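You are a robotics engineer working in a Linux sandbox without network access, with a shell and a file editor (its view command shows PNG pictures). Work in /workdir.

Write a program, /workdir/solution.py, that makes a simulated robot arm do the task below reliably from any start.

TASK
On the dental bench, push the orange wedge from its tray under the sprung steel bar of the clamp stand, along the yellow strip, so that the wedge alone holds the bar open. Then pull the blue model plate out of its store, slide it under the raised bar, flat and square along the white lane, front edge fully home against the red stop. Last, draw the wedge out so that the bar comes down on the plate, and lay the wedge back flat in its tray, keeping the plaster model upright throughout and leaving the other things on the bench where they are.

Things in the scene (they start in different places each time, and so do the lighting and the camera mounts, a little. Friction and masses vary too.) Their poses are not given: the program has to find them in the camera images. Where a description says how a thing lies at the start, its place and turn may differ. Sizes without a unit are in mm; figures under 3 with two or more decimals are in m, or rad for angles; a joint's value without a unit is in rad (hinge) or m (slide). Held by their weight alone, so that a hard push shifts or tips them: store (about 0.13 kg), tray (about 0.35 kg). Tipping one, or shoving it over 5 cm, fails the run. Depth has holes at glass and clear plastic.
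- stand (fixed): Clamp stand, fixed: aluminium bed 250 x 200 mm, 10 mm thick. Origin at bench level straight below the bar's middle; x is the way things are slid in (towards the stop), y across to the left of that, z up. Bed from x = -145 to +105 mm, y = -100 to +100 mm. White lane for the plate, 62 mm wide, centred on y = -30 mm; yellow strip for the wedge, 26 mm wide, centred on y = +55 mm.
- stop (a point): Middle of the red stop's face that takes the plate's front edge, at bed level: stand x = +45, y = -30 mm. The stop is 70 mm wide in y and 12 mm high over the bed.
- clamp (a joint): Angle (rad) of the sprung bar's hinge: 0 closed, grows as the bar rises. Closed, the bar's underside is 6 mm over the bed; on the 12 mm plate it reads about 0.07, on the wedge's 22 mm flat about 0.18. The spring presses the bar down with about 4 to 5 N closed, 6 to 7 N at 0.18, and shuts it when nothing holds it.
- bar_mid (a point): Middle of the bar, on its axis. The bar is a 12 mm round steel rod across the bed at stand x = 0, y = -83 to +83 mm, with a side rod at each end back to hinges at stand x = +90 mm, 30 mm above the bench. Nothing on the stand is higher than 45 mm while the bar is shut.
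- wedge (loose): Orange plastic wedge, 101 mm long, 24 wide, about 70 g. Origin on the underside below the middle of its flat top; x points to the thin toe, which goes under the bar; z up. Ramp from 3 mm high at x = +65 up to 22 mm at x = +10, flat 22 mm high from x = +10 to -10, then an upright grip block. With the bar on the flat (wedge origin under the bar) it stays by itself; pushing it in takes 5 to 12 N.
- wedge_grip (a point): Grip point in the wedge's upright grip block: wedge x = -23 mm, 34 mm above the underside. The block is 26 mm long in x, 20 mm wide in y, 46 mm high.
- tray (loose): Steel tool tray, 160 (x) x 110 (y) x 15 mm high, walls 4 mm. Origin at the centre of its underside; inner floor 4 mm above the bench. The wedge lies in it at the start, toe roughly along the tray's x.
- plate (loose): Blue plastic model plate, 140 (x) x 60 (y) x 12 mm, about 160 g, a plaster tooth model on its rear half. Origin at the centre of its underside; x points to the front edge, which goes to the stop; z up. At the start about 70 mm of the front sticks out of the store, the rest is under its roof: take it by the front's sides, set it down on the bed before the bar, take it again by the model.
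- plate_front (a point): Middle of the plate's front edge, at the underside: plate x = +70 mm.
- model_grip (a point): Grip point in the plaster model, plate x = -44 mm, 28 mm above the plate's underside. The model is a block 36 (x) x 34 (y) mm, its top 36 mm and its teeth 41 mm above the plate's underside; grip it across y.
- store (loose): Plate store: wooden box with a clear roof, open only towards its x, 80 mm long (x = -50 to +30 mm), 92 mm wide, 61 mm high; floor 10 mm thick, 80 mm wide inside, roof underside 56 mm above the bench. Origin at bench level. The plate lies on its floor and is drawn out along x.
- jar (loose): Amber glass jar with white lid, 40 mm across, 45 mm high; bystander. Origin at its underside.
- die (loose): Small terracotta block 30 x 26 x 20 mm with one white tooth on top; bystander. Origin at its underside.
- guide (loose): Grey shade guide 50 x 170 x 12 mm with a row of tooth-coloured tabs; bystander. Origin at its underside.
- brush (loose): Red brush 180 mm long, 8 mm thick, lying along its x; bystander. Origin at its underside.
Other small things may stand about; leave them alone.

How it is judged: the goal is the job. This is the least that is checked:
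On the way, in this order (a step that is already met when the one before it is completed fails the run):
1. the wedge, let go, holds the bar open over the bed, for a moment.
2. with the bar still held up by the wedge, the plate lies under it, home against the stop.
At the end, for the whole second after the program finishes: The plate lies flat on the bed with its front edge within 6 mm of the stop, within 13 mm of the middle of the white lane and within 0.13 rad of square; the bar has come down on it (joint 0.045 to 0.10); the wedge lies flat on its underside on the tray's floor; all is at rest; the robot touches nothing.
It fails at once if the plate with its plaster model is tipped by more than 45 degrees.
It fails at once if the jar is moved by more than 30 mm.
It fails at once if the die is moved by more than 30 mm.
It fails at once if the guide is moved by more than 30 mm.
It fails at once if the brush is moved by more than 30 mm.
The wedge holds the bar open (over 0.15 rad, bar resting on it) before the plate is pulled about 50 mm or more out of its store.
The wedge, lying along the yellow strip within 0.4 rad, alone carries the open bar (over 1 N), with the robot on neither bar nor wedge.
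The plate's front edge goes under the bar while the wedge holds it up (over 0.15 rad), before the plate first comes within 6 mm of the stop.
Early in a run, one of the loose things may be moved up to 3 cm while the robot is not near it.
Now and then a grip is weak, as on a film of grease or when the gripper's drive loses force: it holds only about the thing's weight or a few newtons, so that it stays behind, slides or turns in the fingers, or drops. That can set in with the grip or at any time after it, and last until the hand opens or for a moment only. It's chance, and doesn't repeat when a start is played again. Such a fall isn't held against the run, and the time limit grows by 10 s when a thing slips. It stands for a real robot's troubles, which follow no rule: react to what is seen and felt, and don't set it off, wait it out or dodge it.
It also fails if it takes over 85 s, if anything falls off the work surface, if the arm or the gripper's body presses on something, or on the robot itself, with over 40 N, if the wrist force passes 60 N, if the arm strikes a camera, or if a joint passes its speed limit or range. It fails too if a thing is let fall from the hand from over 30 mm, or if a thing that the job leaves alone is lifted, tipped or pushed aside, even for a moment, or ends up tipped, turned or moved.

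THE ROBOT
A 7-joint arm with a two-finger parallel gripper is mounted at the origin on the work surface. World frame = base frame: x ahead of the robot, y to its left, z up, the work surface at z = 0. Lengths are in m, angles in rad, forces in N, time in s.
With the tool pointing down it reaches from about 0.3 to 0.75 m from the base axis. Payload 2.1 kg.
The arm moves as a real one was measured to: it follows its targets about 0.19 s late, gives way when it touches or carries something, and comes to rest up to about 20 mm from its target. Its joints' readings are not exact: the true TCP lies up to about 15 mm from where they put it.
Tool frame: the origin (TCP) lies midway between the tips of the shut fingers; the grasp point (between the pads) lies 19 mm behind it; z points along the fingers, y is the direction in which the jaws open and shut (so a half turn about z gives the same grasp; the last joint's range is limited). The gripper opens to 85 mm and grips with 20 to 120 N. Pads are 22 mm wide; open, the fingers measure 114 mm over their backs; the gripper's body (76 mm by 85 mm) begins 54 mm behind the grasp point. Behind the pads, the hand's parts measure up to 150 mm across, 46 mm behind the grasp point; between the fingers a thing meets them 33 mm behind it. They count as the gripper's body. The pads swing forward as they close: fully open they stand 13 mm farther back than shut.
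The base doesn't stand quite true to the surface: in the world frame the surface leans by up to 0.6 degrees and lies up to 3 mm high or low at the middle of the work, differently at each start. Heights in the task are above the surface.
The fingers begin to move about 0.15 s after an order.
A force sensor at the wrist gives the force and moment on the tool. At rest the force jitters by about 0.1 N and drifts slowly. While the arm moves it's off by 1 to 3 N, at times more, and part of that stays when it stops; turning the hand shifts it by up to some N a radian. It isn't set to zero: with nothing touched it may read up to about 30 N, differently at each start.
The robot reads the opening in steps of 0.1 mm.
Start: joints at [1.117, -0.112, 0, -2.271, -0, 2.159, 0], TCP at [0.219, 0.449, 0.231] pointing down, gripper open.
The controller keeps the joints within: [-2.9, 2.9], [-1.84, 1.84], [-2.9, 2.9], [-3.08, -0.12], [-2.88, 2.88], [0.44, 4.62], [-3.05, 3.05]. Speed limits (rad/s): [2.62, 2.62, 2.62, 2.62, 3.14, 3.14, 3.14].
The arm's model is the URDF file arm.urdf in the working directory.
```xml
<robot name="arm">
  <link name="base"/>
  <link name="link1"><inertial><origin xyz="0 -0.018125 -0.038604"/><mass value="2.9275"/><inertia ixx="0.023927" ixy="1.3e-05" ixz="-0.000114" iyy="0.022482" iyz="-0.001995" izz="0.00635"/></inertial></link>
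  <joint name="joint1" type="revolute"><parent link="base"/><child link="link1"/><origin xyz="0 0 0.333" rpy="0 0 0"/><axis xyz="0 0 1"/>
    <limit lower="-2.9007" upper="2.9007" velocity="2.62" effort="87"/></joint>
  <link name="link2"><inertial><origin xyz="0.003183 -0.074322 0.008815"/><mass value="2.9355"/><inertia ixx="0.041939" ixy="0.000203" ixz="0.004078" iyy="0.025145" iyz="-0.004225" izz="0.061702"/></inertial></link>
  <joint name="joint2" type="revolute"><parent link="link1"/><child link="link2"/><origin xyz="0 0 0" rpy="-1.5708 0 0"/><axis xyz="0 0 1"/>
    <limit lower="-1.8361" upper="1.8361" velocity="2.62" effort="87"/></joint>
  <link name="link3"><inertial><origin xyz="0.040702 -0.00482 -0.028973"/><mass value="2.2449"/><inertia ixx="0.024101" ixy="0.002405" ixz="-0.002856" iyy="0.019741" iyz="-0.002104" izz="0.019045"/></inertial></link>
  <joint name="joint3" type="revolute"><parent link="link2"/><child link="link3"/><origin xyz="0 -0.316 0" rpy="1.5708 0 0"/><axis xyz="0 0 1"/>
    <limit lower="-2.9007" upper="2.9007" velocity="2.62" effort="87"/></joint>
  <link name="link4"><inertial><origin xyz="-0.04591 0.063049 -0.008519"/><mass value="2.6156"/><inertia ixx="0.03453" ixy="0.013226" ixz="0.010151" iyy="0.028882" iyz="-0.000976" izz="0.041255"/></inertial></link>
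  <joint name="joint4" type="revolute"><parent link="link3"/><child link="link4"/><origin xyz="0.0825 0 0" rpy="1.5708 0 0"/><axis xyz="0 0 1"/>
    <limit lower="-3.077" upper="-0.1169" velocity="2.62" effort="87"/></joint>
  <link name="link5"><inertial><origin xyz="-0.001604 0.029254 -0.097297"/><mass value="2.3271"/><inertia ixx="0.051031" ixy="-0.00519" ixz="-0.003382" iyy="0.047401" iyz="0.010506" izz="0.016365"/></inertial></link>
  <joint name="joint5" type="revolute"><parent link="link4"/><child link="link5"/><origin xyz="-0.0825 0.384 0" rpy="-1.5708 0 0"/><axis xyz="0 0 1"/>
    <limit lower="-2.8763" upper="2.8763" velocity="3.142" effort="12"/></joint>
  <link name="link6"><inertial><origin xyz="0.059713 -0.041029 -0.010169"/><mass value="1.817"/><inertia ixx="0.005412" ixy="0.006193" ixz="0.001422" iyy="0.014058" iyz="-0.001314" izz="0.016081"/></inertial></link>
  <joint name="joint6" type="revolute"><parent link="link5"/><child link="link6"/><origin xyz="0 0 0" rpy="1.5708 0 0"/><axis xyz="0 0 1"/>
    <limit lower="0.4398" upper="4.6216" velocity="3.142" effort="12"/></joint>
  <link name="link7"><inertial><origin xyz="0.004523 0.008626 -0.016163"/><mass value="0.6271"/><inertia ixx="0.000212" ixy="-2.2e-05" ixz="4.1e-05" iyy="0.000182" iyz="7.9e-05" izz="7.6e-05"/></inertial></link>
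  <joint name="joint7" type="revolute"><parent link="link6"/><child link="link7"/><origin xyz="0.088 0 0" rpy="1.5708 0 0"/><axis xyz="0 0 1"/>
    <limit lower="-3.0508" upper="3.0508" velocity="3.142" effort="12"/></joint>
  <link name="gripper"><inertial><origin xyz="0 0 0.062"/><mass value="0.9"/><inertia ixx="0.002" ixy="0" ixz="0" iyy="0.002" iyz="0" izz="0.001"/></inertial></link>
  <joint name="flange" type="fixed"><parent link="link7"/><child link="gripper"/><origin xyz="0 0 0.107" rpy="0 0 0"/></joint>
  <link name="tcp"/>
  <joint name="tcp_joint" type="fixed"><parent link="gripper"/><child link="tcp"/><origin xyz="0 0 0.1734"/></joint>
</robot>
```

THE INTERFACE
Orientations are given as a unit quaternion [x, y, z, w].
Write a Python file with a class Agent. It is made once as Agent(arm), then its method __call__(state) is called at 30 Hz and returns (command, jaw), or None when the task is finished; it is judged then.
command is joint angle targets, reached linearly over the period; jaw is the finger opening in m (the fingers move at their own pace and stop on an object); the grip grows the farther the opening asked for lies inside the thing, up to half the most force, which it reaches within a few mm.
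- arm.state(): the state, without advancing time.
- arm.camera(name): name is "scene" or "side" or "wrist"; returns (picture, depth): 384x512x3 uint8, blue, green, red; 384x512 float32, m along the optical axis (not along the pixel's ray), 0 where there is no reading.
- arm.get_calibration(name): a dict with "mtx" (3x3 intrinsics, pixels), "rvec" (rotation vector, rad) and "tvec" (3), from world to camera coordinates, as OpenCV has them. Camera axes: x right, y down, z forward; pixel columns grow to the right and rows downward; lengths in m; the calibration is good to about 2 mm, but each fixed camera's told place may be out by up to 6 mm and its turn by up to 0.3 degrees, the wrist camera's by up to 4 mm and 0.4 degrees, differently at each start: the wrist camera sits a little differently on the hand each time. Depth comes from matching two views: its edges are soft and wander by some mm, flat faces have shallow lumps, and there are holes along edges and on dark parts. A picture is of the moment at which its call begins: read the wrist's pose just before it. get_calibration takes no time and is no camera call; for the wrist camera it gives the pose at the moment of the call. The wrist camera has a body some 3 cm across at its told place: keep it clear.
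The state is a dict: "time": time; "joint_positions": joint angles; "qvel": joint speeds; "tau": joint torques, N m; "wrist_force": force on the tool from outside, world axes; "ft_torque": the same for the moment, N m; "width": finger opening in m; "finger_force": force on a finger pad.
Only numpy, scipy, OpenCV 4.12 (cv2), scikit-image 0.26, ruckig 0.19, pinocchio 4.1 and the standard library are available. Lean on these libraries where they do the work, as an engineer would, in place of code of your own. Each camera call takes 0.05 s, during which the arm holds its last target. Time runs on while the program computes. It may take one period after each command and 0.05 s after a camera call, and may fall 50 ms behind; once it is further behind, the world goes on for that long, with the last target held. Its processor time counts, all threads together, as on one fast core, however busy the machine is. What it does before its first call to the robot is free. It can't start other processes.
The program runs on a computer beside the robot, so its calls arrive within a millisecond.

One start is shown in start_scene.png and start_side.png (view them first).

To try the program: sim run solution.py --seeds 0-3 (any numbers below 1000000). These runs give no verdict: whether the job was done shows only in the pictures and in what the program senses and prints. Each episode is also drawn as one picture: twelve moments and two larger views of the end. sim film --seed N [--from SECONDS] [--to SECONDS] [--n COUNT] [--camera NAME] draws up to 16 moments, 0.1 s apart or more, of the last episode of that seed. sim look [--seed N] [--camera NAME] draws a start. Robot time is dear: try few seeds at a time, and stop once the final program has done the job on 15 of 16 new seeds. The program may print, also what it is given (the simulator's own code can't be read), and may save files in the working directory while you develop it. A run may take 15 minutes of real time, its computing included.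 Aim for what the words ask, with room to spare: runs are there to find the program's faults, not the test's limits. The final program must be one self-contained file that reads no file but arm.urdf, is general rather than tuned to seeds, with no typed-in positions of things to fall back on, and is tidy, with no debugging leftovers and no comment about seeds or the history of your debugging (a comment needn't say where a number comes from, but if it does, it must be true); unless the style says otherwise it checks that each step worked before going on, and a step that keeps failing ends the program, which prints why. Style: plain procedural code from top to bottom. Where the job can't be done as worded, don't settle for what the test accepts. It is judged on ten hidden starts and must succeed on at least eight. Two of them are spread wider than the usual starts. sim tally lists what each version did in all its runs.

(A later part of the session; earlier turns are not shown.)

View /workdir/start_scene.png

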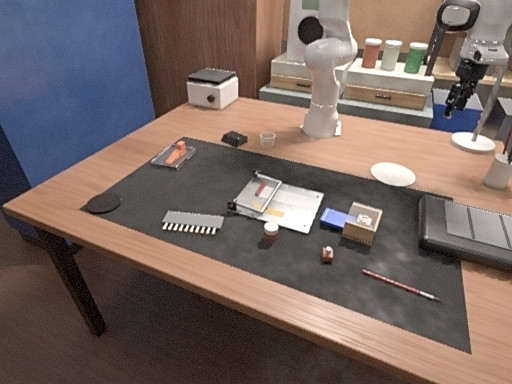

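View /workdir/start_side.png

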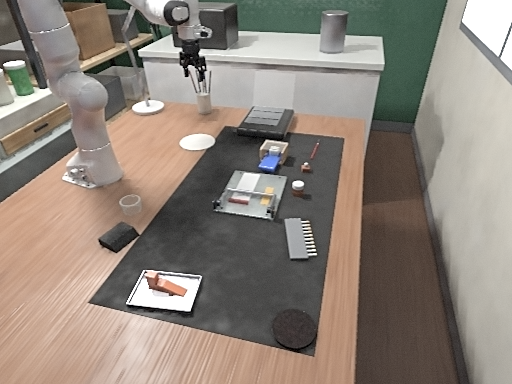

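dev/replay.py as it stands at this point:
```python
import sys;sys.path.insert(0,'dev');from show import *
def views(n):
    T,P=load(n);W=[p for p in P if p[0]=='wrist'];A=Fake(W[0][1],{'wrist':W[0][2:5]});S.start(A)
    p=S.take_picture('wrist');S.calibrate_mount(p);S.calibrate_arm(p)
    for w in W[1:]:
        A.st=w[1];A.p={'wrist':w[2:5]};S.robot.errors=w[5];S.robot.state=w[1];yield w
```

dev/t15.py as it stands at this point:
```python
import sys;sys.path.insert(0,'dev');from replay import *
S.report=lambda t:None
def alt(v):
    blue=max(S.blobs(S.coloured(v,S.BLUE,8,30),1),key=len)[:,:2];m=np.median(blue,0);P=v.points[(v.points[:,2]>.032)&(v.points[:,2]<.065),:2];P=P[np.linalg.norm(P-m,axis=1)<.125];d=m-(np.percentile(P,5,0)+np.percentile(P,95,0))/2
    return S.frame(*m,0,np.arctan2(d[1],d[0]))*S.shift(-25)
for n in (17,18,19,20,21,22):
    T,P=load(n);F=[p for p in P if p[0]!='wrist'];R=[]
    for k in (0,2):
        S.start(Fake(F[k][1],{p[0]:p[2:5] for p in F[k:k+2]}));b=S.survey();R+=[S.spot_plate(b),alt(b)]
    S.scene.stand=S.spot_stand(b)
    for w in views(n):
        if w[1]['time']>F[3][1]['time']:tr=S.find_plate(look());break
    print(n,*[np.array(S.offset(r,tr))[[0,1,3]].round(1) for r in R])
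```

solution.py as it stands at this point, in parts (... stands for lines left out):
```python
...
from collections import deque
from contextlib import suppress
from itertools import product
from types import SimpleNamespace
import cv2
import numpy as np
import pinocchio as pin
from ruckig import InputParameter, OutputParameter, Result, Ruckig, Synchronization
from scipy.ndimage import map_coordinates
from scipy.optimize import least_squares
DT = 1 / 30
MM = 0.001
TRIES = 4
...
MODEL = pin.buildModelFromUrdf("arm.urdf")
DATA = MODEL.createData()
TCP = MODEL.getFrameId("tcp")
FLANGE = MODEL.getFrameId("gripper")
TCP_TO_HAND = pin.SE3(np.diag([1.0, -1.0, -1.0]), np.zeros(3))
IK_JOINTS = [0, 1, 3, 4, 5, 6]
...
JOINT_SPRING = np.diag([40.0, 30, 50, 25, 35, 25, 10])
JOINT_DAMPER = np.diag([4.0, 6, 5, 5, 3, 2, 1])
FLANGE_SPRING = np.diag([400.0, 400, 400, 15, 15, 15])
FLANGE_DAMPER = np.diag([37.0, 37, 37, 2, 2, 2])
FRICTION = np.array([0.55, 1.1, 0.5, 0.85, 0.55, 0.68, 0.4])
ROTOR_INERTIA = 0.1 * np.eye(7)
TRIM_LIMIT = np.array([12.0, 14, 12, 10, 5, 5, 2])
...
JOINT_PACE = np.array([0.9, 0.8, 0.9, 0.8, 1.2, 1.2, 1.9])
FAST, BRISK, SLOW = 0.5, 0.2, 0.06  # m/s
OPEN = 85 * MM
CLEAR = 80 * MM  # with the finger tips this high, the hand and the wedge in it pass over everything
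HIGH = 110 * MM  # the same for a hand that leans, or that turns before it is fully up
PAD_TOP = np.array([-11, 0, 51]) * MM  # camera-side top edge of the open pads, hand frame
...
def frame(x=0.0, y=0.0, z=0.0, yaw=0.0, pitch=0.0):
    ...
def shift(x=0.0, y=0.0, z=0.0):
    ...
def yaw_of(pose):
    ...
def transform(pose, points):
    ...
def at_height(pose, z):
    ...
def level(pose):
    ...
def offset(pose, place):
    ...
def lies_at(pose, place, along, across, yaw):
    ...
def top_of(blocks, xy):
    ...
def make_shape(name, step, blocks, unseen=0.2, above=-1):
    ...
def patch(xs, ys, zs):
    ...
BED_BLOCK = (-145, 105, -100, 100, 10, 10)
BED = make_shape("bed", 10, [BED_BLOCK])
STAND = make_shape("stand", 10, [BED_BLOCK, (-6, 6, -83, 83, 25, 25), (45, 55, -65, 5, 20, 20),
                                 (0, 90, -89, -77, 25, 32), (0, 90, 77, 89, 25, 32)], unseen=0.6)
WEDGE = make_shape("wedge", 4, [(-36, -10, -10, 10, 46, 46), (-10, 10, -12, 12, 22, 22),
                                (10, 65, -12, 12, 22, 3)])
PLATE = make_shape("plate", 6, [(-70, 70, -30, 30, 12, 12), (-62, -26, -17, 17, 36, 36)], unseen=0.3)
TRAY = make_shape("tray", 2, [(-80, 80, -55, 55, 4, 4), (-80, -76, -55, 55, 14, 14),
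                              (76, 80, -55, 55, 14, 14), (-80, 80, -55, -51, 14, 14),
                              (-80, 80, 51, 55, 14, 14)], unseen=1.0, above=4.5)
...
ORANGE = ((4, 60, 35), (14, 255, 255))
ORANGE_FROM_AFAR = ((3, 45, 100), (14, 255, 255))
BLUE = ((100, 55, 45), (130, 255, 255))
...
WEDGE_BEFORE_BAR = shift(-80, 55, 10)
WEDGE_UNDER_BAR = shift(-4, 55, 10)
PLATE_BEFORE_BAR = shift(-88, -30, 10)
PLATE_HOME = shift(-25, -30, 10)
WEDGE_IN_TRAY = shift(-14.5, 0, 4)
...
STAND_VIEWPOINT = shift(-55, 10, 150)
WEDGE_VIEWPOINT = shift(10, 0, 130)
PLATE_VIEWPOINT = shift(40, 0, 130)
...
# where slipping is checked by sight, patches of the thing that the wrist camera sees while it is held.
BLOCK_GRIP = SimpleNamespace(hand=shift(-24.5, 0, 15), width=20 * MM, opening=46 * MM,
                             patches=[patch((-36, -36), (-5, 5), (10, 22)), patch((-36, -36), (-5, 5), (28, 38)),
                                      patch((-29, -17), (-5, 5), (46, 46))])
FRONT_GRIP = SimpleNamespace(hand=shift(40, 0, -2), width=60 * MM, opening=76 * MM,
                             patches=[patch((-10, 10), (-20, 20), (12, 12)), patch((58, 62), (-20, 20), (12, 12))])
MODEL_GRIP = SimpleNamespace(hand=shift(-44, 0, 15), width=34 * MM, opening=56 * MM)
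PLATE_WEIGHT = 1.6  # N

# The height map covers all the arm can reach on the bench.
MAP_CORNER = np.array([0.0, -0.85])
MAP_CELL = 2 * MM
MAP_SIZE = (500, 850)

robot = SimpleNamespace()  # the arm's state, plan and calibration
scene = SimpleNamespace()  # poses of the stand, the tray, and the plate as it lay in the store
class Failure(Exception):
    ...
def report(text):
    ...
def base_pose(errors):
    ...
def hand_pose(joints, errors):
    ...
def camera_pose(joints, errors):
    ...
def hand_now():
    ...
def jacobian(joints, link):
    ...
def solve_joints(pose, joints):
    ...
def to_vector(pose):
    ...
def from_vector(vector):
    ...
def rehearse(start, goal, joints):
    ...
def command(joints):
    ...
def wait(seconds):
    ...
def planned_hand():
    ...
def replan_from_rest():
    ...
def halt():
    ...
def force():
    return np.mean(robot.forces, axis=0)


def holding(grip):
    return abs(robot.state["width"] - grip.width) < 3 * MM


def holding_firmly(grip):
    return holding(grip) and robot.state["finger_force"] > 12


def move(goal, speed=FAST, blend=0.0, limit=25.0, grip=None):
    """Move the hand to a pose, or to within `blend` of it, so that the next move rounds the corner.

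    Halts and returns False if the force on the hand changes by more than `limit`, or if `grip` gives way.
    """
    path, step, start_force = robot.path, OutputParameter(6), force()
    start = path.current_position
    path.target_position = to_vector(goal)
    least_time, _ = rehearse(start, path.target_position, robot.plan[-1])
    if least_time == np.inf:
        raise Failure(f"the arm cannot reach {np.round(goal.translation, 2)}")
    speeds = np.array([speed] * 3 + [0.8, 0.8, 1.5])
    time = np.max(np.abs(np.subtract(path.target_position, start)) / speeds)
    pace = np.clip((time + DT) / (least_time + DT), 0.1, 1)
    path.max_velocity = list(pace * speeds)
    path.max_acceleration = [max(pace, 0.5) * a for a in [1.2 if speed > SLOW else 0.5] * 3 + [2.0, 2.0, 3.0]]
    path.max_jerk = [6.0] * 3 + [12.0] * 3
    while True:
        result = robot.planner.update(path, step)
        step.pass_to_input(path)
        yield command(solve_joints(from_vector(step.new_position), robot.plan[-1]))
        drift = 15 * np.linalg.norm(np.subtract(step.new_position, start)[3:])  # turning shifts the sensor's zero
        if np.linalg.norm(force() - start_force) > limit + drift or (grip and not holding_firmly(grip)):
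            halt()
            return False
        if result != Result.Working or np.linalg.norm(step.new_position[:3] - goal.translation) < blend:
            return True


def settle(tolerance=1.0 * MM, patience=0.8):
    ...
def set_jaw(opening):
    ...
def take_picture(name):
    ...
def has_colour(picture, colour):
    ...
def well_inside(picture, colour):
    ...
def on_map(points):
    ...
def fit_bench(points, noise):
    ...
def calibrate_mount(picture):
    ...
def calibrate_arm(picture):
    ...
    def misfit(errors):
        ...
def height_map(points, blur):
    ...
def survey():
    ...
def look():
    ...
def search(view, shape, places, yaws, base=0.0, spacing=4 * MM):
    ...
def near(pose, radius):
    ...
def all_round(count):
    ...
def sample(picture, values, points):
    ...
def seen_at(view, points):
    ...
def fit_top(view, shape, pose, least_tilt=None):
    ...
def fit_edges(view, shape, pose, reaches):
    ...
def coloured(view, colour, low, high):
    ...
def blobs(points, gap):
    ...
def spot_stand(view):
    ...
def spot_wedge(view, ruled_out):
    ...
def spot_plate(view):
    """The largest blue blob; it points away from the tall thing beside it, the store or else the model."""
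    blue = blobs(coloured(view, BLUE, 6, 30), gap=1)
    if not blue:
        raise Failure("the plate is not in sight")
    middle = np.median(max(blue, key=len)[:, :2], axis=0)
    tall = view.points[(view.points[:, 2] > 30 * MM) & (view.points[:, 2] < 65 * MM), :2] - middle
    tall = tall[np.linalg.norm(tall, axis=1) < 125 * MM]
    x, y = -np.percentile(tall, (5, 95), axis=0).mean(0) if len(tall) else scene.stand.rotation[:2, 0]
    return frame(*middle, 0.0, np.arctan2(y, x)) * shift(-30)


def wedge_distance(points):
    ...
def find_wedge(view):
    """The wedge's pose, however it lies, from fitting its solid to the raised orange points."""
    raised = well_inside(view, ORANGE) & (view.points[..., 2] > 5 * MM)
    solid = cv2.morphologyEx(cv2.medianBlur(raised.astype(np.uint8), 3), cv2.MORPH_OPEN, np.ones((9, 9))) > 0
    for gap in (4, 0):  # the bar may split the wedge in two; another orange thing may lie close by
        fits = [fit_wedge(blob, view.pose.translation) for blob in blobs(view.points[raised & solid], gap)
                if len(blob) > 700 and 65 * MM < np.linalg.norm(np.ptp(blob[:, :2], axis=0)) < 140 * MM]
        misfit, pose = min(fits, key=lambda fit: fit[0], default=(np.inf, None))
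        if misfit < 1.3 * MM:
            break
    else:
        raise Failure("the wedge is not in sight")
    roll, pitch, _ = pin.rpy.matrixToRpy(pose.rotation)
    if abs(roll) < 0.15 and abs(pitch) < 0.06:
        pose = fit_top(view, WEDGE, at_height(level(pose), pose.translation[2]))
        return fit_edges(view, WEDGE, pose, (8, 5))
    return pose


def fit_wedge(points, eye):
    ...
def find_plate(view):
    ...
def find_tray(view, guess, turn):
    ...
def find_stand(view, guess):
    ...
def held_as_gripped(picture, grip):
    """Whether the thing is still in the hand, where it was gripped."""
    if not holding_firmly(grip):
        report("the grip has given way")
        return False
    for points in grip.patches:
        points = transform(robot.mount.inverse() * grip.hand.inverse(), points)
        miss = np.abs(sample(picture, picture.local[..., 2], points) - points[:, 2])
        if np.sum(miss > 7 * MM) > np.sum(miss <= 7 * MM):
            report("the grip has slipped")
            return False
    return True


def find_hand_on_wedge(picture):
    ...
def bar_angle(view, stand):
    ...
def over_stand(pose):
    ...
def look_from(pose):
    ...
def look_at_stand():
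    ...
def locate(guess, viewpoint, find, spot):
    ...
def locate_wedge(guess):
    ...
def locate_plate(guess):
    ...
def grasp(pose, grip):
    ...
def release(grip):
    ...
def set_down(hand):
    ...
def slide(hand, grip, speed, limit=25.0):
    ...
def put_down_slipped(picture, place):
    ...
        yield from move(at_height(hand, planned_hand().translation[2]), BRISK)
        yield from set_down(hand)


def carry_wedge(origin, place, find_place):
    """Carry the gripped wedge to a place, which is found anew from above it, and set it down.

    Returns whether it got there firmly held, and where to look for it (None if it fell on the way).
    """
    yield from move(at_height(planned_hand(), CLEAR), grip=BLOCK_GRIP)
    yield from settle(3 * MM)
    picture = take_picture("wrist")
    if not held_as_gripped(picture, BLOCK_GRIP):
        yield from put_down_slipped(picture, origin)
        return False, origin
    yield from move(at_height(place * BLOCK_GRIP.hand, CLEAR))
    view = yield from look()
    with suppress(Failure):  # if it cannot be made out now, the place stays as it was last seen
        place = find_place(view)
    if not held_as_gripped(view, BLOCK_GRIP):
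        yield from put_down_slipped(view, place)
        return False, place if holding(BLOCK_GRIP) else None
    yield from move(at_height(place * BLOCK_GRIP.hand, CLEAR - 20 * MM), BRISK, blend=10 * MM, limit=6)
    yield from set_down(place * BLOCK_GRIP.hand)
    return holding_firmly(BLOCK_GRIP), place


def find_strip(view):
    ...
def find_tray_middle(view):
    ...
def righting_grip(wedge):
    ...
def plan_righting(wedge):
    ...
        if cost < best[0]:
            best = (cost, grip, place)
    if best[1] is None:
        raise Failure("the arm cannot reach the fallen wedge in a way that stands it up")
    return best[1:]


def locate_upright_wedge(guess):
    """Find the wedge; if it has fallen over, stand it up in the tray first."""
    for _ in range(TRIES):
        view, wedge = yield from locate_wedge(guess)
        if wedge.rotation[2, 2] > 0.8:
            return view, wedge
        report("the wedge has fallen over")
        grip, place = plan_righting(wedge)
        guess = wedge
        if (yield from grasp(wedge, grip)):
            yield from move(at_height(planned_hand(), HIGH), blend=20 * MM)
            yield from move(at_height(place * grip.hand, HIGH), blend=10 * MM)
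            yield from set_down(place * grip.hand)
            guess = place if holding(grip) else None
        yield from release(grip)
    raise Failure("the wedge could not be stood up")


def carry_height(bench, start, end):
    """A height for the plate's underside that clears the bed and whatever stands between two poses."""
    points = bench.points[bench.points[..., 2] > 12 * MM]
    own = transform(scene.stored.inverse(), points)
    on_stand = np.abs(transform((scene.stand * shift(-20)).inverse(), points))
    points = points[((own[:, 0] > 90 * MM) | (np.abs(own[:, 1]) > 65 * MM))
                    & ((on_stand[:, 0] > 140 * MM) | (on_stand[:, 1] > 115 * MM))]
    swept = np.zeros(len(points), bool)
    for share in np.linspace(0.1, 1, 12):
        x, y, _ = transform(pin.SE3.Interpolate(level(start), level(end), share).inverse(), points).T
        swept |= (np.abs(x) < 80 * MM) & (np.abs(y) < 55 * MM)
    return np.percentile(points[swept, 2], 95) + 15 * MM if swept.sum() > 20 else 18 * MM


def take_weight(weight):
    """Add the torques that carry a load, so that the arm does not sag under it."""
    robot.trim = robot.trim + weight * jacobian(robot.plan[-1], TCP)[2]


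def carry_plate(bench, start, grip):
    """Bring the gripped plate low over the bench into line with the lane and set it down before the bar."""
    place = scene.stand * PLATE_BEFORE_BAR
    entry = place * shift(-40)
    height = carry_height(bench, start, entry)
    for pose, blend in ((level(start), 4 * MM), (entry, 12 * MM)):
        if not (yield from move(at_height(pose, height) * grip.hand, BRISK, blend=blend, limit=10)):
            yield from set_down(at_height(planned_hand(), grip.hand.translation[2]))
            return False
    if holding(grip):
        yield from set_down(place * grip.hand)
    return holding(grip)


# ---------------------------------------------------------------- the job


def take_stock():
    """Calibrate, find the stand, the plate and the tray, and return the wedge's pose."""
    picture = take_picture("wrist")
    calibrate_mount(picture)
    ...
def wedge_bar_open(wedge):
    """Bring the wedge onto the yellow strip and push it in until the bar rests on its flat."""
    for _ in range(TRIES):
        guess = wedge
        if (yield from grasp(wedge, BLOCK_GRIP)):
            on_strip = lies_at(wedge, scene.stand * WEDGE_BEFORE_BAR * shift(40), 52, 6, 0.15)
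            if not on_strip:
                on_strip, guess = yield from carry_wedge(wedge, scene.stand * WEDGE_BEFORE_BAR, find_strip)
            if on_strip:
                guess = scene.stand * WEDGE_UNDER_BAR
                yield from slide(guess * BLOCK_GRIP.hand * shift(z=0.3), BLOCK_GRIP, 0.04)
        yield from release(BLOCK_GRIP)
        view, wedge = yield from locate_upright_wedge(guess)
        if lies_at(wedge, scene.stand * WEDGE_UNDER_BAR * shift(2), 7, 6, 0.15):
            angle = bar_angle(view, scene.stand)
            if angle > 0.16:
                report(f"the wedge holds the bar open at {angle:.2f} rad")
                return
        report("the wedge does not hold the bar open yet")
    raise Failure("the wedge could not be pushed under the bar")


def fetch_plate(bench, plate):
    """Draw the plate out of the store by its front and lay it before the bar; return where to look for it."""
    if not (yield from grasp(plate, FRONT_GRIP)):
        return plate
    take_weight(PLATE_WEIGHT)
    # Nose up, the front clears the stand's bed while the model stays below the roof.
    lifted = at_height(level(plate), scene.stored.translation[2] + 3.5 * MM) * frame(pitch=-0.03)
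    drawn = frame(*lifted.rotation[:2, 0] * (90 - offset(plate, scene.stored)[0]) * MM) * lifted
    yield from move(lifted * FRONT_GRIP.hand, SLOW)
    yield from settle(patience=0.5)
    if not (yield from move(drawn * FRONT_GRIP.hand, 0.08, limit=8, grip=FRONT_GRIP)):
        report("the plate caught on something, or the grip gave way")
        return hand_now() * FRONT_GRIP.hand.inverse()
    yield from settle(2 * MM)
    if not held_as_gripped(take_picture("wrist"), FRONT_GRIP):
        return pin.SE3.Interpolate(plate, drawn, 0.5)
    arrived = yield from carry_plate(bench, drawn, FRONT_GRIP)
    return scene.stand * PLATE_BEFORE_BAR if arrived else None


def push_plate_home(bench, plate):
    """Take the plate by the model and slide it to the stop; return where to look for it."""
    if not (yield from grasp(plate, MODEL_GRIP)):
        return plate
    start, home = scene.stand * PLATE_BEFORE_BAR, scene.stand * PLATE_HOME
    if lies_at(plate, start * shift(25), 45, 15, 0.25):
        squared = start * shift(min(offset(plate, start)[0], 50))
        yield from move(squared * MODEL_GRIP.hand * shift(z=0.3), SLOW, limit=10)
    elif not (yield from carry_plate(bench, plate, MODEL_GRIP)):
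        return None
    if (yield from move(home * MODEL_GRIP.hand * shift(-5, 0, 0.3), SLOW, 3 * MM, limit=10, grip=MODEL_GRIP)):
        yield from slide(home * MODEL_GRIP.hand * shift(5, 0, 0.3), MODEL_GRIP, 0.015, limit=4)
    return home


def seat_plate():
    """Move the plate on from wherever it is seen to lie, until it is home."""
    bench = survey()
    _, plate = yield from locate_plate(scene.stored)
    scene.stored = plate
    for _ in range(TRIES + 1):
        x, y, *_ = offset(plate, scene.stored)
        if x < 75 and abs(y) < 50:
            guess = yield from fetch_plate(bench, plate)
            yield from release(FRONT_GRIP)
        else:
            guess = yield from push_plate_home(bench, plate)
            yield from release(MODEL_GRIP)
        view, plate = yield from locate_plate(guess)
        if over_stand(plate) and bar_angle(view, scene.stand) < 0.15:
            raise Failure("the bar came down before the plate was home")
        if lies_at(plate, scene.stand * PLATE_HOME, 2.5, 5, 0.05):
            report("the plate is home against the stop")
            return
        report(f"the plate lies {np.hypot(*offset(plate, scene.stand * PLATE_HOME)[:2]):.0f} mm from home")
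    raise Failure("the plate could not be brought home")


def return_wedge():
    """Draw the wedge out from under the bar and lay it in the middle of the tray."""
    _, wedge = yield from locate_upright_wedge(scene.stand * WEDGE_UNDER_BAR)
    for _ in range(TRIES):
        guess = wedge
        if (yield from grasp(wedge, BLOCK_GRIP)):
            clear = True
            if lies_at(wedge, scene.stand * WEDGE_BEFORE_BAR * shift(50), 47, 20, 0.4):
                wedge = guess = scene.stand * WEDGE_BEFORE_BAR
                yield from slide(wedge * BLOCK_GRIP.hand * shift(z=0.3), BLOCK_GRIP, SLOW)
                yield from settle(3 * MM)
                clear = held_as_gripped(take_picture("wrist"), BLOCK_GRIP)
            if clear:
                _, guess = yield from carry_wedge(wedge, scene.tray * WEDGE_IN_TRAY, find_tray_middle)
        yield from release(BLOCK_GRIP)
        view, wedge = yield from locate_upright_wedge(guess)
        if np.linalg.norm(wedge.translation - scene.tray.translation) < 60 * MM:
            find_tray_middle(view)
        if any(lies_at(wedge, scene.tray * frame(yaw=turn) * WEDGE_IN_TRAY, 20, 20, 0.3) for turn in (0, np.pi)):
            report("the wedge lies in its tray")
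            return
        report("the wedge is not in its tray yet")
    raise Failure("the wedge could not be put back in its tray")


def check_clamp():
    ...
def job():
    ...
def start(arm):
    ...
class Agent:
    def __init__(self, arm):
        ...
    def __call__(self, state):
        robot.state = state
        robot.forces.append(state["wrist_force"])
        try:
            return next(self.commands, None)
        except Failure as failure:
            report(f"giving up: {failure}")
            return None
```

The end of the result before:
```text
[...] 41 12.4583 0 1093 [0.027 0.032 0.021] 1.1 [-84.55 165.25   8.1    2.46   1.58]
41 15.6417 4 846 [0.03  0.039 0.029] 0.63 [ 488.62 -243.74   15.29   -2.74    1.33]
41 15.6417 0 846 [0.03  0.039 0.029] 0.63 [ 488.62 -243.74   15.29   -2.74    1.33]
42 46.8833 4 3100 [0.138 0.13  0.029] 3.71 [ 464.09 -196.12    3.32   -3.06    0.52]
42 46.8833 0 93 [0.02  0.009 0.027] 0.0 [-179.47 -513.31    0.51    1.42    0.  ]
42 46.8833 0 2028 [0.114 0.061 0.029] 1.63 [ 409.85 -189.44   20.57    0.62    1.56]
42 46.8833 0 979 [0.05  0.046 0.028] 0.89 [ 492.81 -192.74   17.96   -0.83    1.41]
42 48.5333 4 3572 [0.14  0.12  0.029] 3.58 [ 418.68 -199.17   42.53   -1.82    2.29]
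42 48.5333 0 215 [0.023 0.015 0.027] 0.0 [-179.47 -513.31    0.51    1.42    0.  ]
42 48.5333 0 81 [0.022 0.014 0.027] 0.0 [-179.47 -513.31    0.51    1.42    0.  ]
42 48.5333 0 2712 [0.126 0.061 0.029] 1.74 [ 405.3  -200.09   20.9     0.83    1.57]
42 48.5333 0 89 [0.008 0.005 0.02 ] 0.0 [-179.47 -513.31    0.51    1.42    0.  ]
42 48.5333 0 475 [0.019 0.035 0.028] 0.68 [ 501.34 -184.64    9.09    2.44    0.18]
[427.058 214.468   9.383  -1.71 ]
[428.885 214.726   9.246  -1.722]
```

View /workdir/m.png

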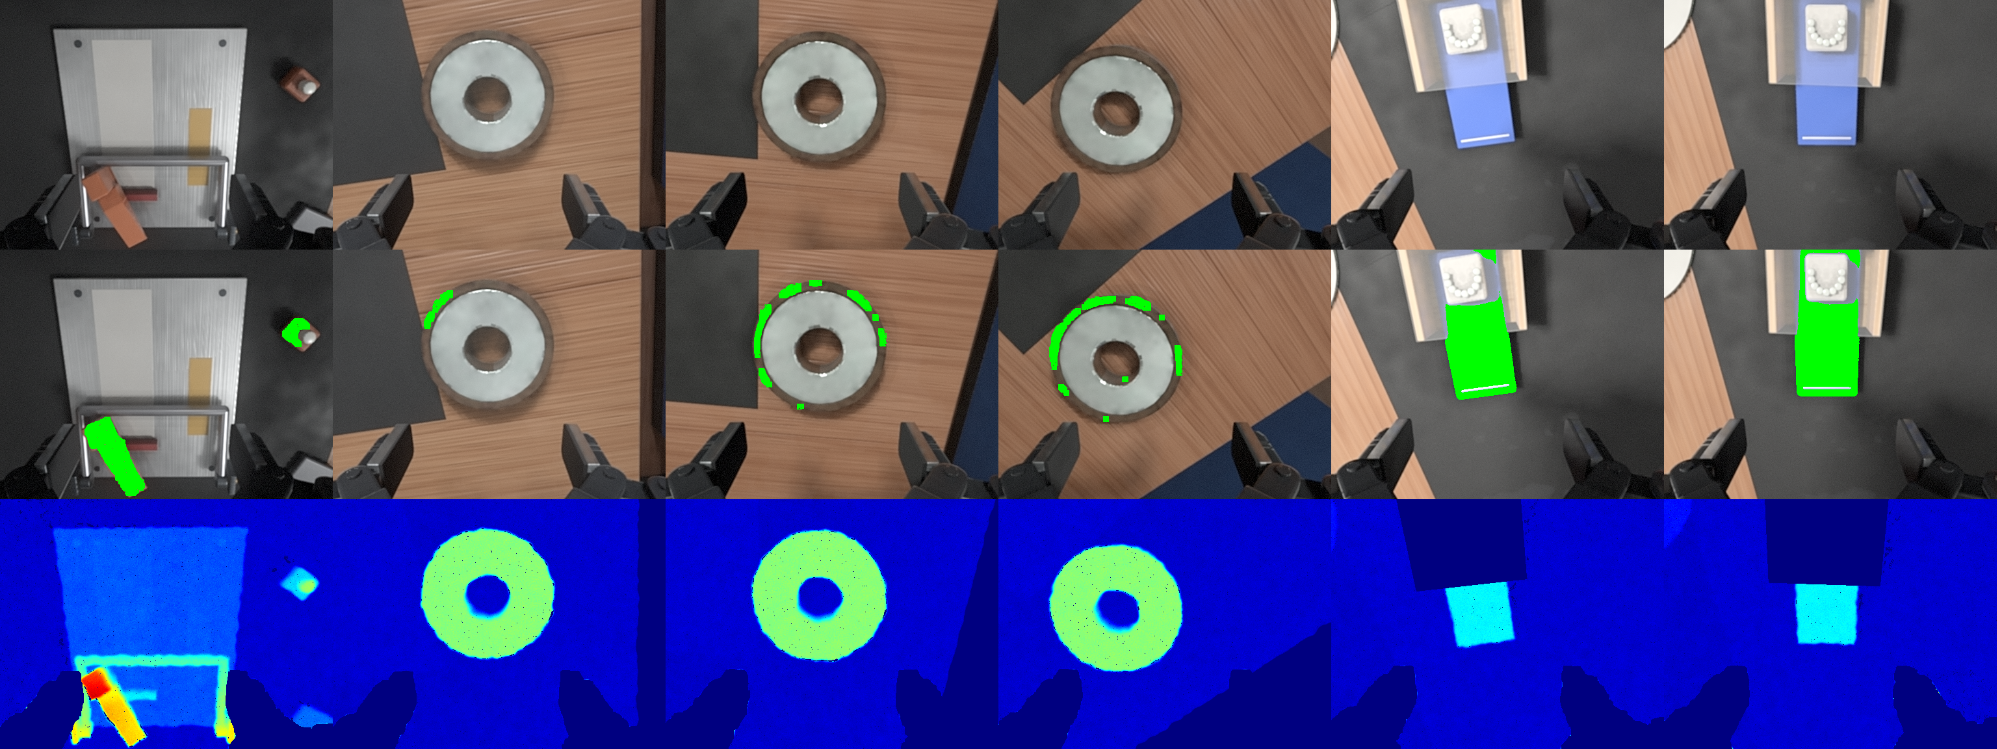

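```bash
cd /workdir && python3 - <<'E'
exec(open('dev/ed.py').read())
between('''    for gap in (4, 0):  # the bar''','''        misfit, pose = min(fits''','''    broad = cv2.erode(solid.astype(np.uint8), np.ones((17, 17)))  # no part of a thin rim is broad
    points = np.dstack([view.points, broad])[raised & solid]
    for gap in (4, 0):  # the bar may split the wedge in two; another orange thing may lie close by
        fits = [fit_wedge(blob[:, :3], view.pose.translation) for blob in blobs(points, gap)
                if blob[:, 3].any() and 65 * MM < np.linalg.norm(np.ptp(blob[:, :2], axis=0)) < 170 * MM]
''')
between('''    tall = view.points[(view.points[:, 2] > 30''','''    return frame(*middle, 0.0, np.arctan2(y, x))''','''    z, distance = view.points[:, 2], np.linalg.norm(view.points[:, :2] - middle, axis=1)
    tall = blobs(view.points[(z > 30 * MM) & (z < 65 * MM) & (distance < 125 * MM)], gap=2)
    x, y = scene.stand.rotation[:2, 0]
    if tall:
        x, y = middle - np.percentile(max(tall, key=len)[:, :2], (5, 95), axis=0).mean(0)
''')
rep("it points away from the tall thing beside it, the store or else the model.","it points away from the largest tall thing near it, the store or the model.")
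# where a thing was dropped
rep('''def holding_firmly(grip):
    return holding(grip) and robot.state["finger_force"] > 12
''','''def holding_firmly(grip):
    return holding(grip) and robot.state["finger_force"] > 12


def last_felt(grip):
    """Where the gripped thing was when the fingers last felt it."""
    return hand_pose(robot.joints_when_felt, robot.errors) * grip.hand.inverse()
''')
rep('''        robot.forces.append(state["wrist_force"])
''','''        robot.forces.append(state["wrist_force"])
        if state["finger_force"] > 0.5:
            robot.joints_when_felt = state["joint_positions"]
''')
rep('''    Returns whether it got there firmly held, and where to look for it (None if it fell on the way).
''','''    Returns whether it got there firmly held.
''')
rep('''        return False, origin
''','''        return False
''')
rep('''        return False, place if holding(BLOCK_GRIP) else None
''','''        return False
''')
rep('''    return holding_firmly(BLOCK_GRIP), place
''','''    return holding_firmly(BLOCK_GRIP)
''')
rep('''            guess = place if holding(grip) else None
''','''            guess = last_felt(grip)
''')
rep('''                on_strip, guess = yield from carry_wedge(wedge, scene.stand * WEDGE_BEFORE_BAR, find_strip)
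            if on_strip:
                guess = scene.stand * WEDGE_UNDER_BAR
                yield from slide(guess * BLOCK_GRIP.hand * shift(z=0.3), BLOCK_GRIP, 0.04)
''','''                on_strip = yield from carry_wedge(wedge, scene.stand * WEDGE_BEFORE_BAR, find_strip)
            if on_strip:
                yield from slide(scene.stand * WEDGE_UNDER_BAR * BLOCK_GRIP.hand * shift(z=0.3), BLOCK_GRIP, 0.04)
            wedge = last_felt(BLOCK_GRIP)
''')
rep('''        guess = wedge
        if (yield from grasp(wedge, BLOCK_GRIP)):''','''        if (yield from grasp(wedge, BLOCK_GRIP)):''')
rep("locate_upright_wedge(guess)\n        if","locate_upright_wedge(wedge)\n        if")
rep("wedge = guess = scene.stand","wedge = scene.stand")
rep('''                _, guess = yield from carry_wedge(wedge, scene.tray * WEDGE_IN_TRAY, find_tray_middle)
''','''                yield from carry_wedge(wedge, scene.tray * WEDGE_IN_TRAY, find_tray_middle)
            wedge = last_felt(BLOCK_GRIP)
''')
between('def carry_height','def take_weight','''def obstacles(points, plate):
    """The points that a plate carried low would strike, leaving out the bed, the store and the plate itself."""
    def within(pose, length, width):
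        x, y, _ = np.abs(transform(level(pose).inverse(), points)).T
        return (x < length / 2 * MM) & (y < width / 2 * MM)

    points = points[points[:, 2] > 12 * MM]
    bed = within(scene.stand * shift(-20), 280, 230) & (points[:, 2] < 22 * MM)
    return points[~(bed | within(scene.stored * shift(-40), 115, 130) | within(plate, 165, 85))]


def clearances(points, start, end, grip):
    """How far each point stays from the gripped plate and the fingers on a straight move between two poses."""
    gaps = []
    for hand in np.linspace(*(to_vector(level(pose) * grip.hand) for pose in (start, end)), 16):
        x, y, _ = transform(grip.hand * from_vector(hand).inverse(), points).T
        gaps.append(np.maximum(np.abs(x) - 70 * MM, np.abs(y) - 30 * MM))
        gaps.append(np.maximum(np.abs(x - grip.hand.translation[0]), np.abs(y) - grip.width / 2) - 16 * MM)
    return np.min(gaps, axis=0)


def way_out(points, plate):
    """Where to draw the plate to: straight ahead, or veering within the store's play to miss what stands there."""
    points = obstacles(points, plate)
    points = points[np.linalg.norm(points - plate.translation, axis=1) < 250 * MM]
    options = []
    for veer in np.linspace(-0.5, 0.5, 11):
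        end = level(scene.stored) * shift(20 + 20 * abs(veer)) * frame(yaw=veer) * shift(70)
        gaps = np.r_[clearances(points, plate, end, FRONT_GRIP), np.full(6, 20 * MM)]
        gap = np.sort(gaps)[5]  # the nearest few may be stray readings
        options.append((gap - abs(veer) * 10 * MM, gap, end))
    _, gap, end = max(options, key=lambda option: option[0])
    if gap < -8 * MM:
        raise Failure("something stands in the plate's way out of the store")
    return end


def carry_height(points, start, end, grip):
    """A height for the plate's underside that clears the bed and whatever stands between two poses."""
    points = obstacles(points, start)
    in_the_way = points[clearances(points, start, end, grip) < 15 * MM]
    height = np.percentile(in_the_way[:, 2], 95) + 15 * MM if len(in_the_way) > 20 else 18 * MM
    store = transform(scene.stored, STORE_ROOF)
    if clearances(store, start, end, grip).min() < 6 * MM:
        height = max(height, STORE_ROOF[0, 2] + 12 * MM)
    return height


''')
rep("PLATE_WEIGHT = 1.6  # N","PLATE_WEIGHT = 1.6  # N\nSTORE_ROOF = patch((-80, 0), (-46, 46), (61, 61))  # about the stored plate, with heights over the bench")
rep("carry_height(bench, start, entry)","carry_height(points, start, entry, grip)")
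between('def carry_plate','# ---------------------------------------------------------------- the job','''def carry_plate(points, start, grip):
    """Bring the gripped plate low over the bench into line with the lane and set it down before the bar.

    Returns whether it got there.
    """
    place = scene.stand * PLATE_BEFORE_BAR
    entry = place * shift(-40)
    height = carry_height(points, start, entry, grip)
    for pose, blend in ((level(start), 4 * MM), (entry, 12 * MM)):
        if not (yield from move(at_height(pose, height) * grip.hand, BRISK, blend=blend, limit=10)):
            yield from set_down(at_height(planned_hand(), grip.hand.translation[2]))
            return False
    if holding(grip):
        yield from set_down(place * grip.hand)
    return holding(grip)


''')
between('def fetch_plate','def push_plate_home','''def fetch_plate(points, plate):
    """Draw the plate out of the store by its front and lay it before the bar; return where to look for it."""
    end = way_out(points, plate)
    if not (yield from grasp(plate, FRONT_GRIP)):
        return plate
    take_weight(PLATE_WEIGHT)
    # Nose up, the front clears the stand's bed while the model stays below the roof.
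    lifted, drawn = (at_height(level(pose), scene.stored.translation[2] + rise) * frame(pitch=-0.03)
                     for pose, rise in ((plate, 3.5 * MM), (end, 6 * MM)))
    yield from move(lifted * FRONT_GRIP.hand, SLOW)
    yield from settle(patience=0.5)
    if not (yield from move(drawn * FRONT_GRIP.hand, 0.08, limit=8, grip=FRONT_GRIP)):
        report("the plate caught on something, or the grip gave way")
        return last_felt(FRONT_GRIP)
    yield from settle(2 * MM)
    if not held_as_gripped(take_picture("wrist"), FRONT_GRIP):
        return pin.SE3.Interpolate(plate, drawn, 0.5)
    yield from carry_plate(points, drawn, FRONT_GRIP)
    return last_felt(FRONT_GRIP)


''')
rep('def push_plate_home(bench, plate)','def push_plate_home(points, plate)')
rep('''carry_plate(bench, plate, MODEL_GRIP)):
        return None''','''carry_plate(points, plate, MODEL_GRIP)):
        return last_felt(MODEL_GRIP)''')
rep('''    _, plate = yield from locate_plate(scene.stored)
    scene.stored = plate
''','''    view, plate = yield from locate_plate(scene.stored)
    scene.stored = plate
    points = np.vstack([bench.points, view.points[::3, ::3].reshape(-1, 3)])
''')
rep("fetch_plate(bench, plate)","fetch_plate(points, plate)");rep("push_plate_home(bench, plate)","push_plate_home(points, plate)")
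rep("if x < 75 and abs(y) < 50:","if x < 80 and abs(y) < 50:")
save()
E
cat > dev/t15.py <<'E'
import sys,warnings;sys.path.insert(0,'dev');from replay import *
import traceback,time
warnings.simplefilter('ignore')
from multiprocessing import Pool
def one(n):
  T,P=load(n);F=[p for p in P if p[0]!='wrist']
  if len(F)<4:return None
  S.report=lambda t:0
  S.start(Fake(P[1][1],{p[0]:p[2:5] for p in P[:3]}));b=S.survey();S.scene.stand=S.spot_stand(b);g=S.scene.stored=S.spot_plate(b)
  pl=None
  for w in views(n):
    t=w[1]['time']
    if w[1]['width']<.07:continue
    v=look();h=S.offset(S.hand_now(),S.scene.stand)
    if abs(h[0]+55)<20 and abs(h[1]-10)<20 and h[2]>140:S.scene.stand=S.find_stand(v,S.scene.stand);continue
    if np.linalg.norm(S.hand_now().translation[:2]-g.translation[:2])<.11 and t>10:
      try:pl=S.find_plate(v)
      except S.Failure:return '%d %s'%(n,traceback.format_exc()[-420:]),None
      break
  if pl is None:return None
  F=[p for p in F if p[1]['time']<t][-2:];S.robot.arm=Fake(F[0][1],{p[0]:p[2:5] for p in F});b=S.survey();S.scene.stored=pl
  pts=np.vstack([b.points,v.points[::3,::3].reshape(-1,3)]);t0=time.process_time()
  try:e=S.way_out(pts,pl)
  except S.Failure as x:return '%d %s'%(n,x),None
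  t1=time.process_time();entry=S.scene.stand*S.PLATE_BEFORE_BAR*S.shift(-40);H=S.carry_height(pts,e,entry,S.FRONT_GRIP);t2=time.process_time()
  o=S.obstacles(pts,pl);gap=lambda e:np.sort(S.clearances(o,pl,e,S.FRONT_GRIP))[5]*1e3
  im=np.zeros((300,330,3),'u1');px=lambda p:(S.transform(S.level(pl).inverse(),p)[:,:2]*[700,-700]+[75,150]).astype(int)
  for c,q in((60,pts[pts[:,2]>.006]),(255,o)):
    u=px(q);u=u[(u>=0).all(1)&(u<[330,300]).all(1)];im[u[:,1],u[:,0]]=c
  R=np.array([[-70,-30,0],[70,-30,0],[70,30,0],[-70,30,0]])*1e-3
  for p,c in((pl,(255,100,0)),(e,(0,255,0)),(entry,(0,0,255))):cv2.polylines(im,[px(S.transform(p,R))],True,c)
  cv2.putText(im,'%d h%.0f'%(n,H*1e3),(5,20),0,.6,(0,255,255),1)
  return '%d guess %s veer %.1f gap straight %.0f chosen %.0f height %.0f  cpu %.3f %.3f'%(n,np.round(S.offset(g,pl),2)[[0,1,3]],S.offset(e,pl)[3],gap(pl*S.shift(90)),gap(e),H*1e3,t1-t0,t2-t1),im
if __name__=='__main__':
  R=[r for r in Pool(4).map(one,list(map(int,sys.argv[1:]))) if r];print('\n'.join(r[0] for r in R));I=[r[1] for r in R if r[1] is not None]
  while len(I)%6:I.append(I[0]*0)
  cv2.imwrite('m.png',np.vstack([np.hstack(I[k:k+6]) for k in range(0,len(I),6)]))
E
OMP_NUM_THREADS=1 python3 dev/t15.py 2 3 4 5 6 16 17 18 19 20 21 22 23 25 26 27 28 35 36 37 38 39 40 42
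```

View /workdir/m.png

```text
3 guess [ 7.12 11.14 -0.1 ] veer 0.0 gap straight 6 chosen 6 height 18  cpu 0.055 0.026
4 guess [-9.82 10.62 -0.22] veer 0.0 gap straight 39 chosen 39 height 18  cpu 0.035 0.023
5 guess [ 3.28 13.3  -0.14] veer -0.0 gap straight 5 chosen 5 height 18  cpu 0.065 0.025
6 guess [-3.83 -0.61 -0.09] veer 0.0 gap straight 5 chosen 5 height 18  cpu 0.071 0.025
16 guess [ 3.76  9.91 -0.24] veer -0.0 gap straight 40 chosen 40 height 18  cpu 0.042 0.024
17 guess [ 7.98 13.14 -0.15] veer -0.0 gap straight 29 chosen 29 height 18  cpu 0.044 0.022
18 guess [ 0.04 10.66 -0.13] veer 0.0 gap straight 46 chosen 46 height 18  cpu 0.054 0.020
19 guess [ 3.92  4.3  -0.04] veer 0.1 gap straight 1 chosen 2 height 18  cpu 0.035 0.030
20 guess [ 4.72  6.27 -0.22] veer -0.0 gap straight 2 chosen 2 height 18  cpu 0.052 0.018
21 guess [ 3.99  8.65 -0.09] veer 0.0 gap straight 32 chosen 32 height 18  cpu 0.043 0.020
22 guess [-4.35 11.19 -0.22] veer 0.0 gap straight 64 chosen 64 height 18  cpu 0.049 0.019
23 guess [-4.49 14.58 -0.29] veer 0.0 gap straight 33 chosen 33 height 18  cpu 0.033 0.019
25 guess [ 5.5   4.6  -0.18] veer 0.0 gap straight 1 chosen 1 height 18  cpu 0.043 0.026
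26 guess [-3.02 -2.5  -0.11] veer -0.5 gap straight -2 chosen 21 height 37  cpu 0.052 0.022
27 guess [ 3.22  3.51 -0.12] veer 0.0 gap straight 21 chosen 21 height 18  cpu 0.030 0.021
28 guess [ 6.98  9.7  -0.08] veer 0.0 gap straight 88 chosen 88 height 18  cpu 0.033 0.024
35 guess [ 1.26 12.65 -0.26] veer 0.4 gap straight -13 chosen -1 height 37  cpu 0.033 0.026
36 guess [ 3.88 14.18 -0.28] veer -0.0 gap straight 30 chosen 30 height 18  cpu 0.049 0.027
37 guess [ 1.51  5.7  -0.04] veer 0.0 gap straight 1 chosen 1 height 18  cpu 0.034 0.024
38 guess [-2.49 12.3  -0.3 ] veer 0.0 gap straight 37 chosen 37 height 18  cpu 0.042 0.020
39   File "/workdir/dev/t15.py", line 17, in one
    try:pl=S.find_plate(v)
           ~~~~~~~~~~~~^^^
  File "/workdir/solution.py", line 716, in find_plate
    pose = fit_edges(view, PLATE, fit_top(view, PLATE, pose, least_tilt=0.03), (14, 10, 7))
  File "/workdir/solution.py", line 575, in fit_edges
    raise Failure(f"too little of the {shape.name} is in sight")
solution.Failure: too little of the plate is in sight

40 guess [-6.12 13.03  0.06] veer -0.0 gap straight 69 chosen 69 height 18  cpu 0.048 0.020
42 guess [ 5.32 12.09 -0.28] veer -0.5 gap straight -16 chosen 8 height 49  cpu 0.038 0.029
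```

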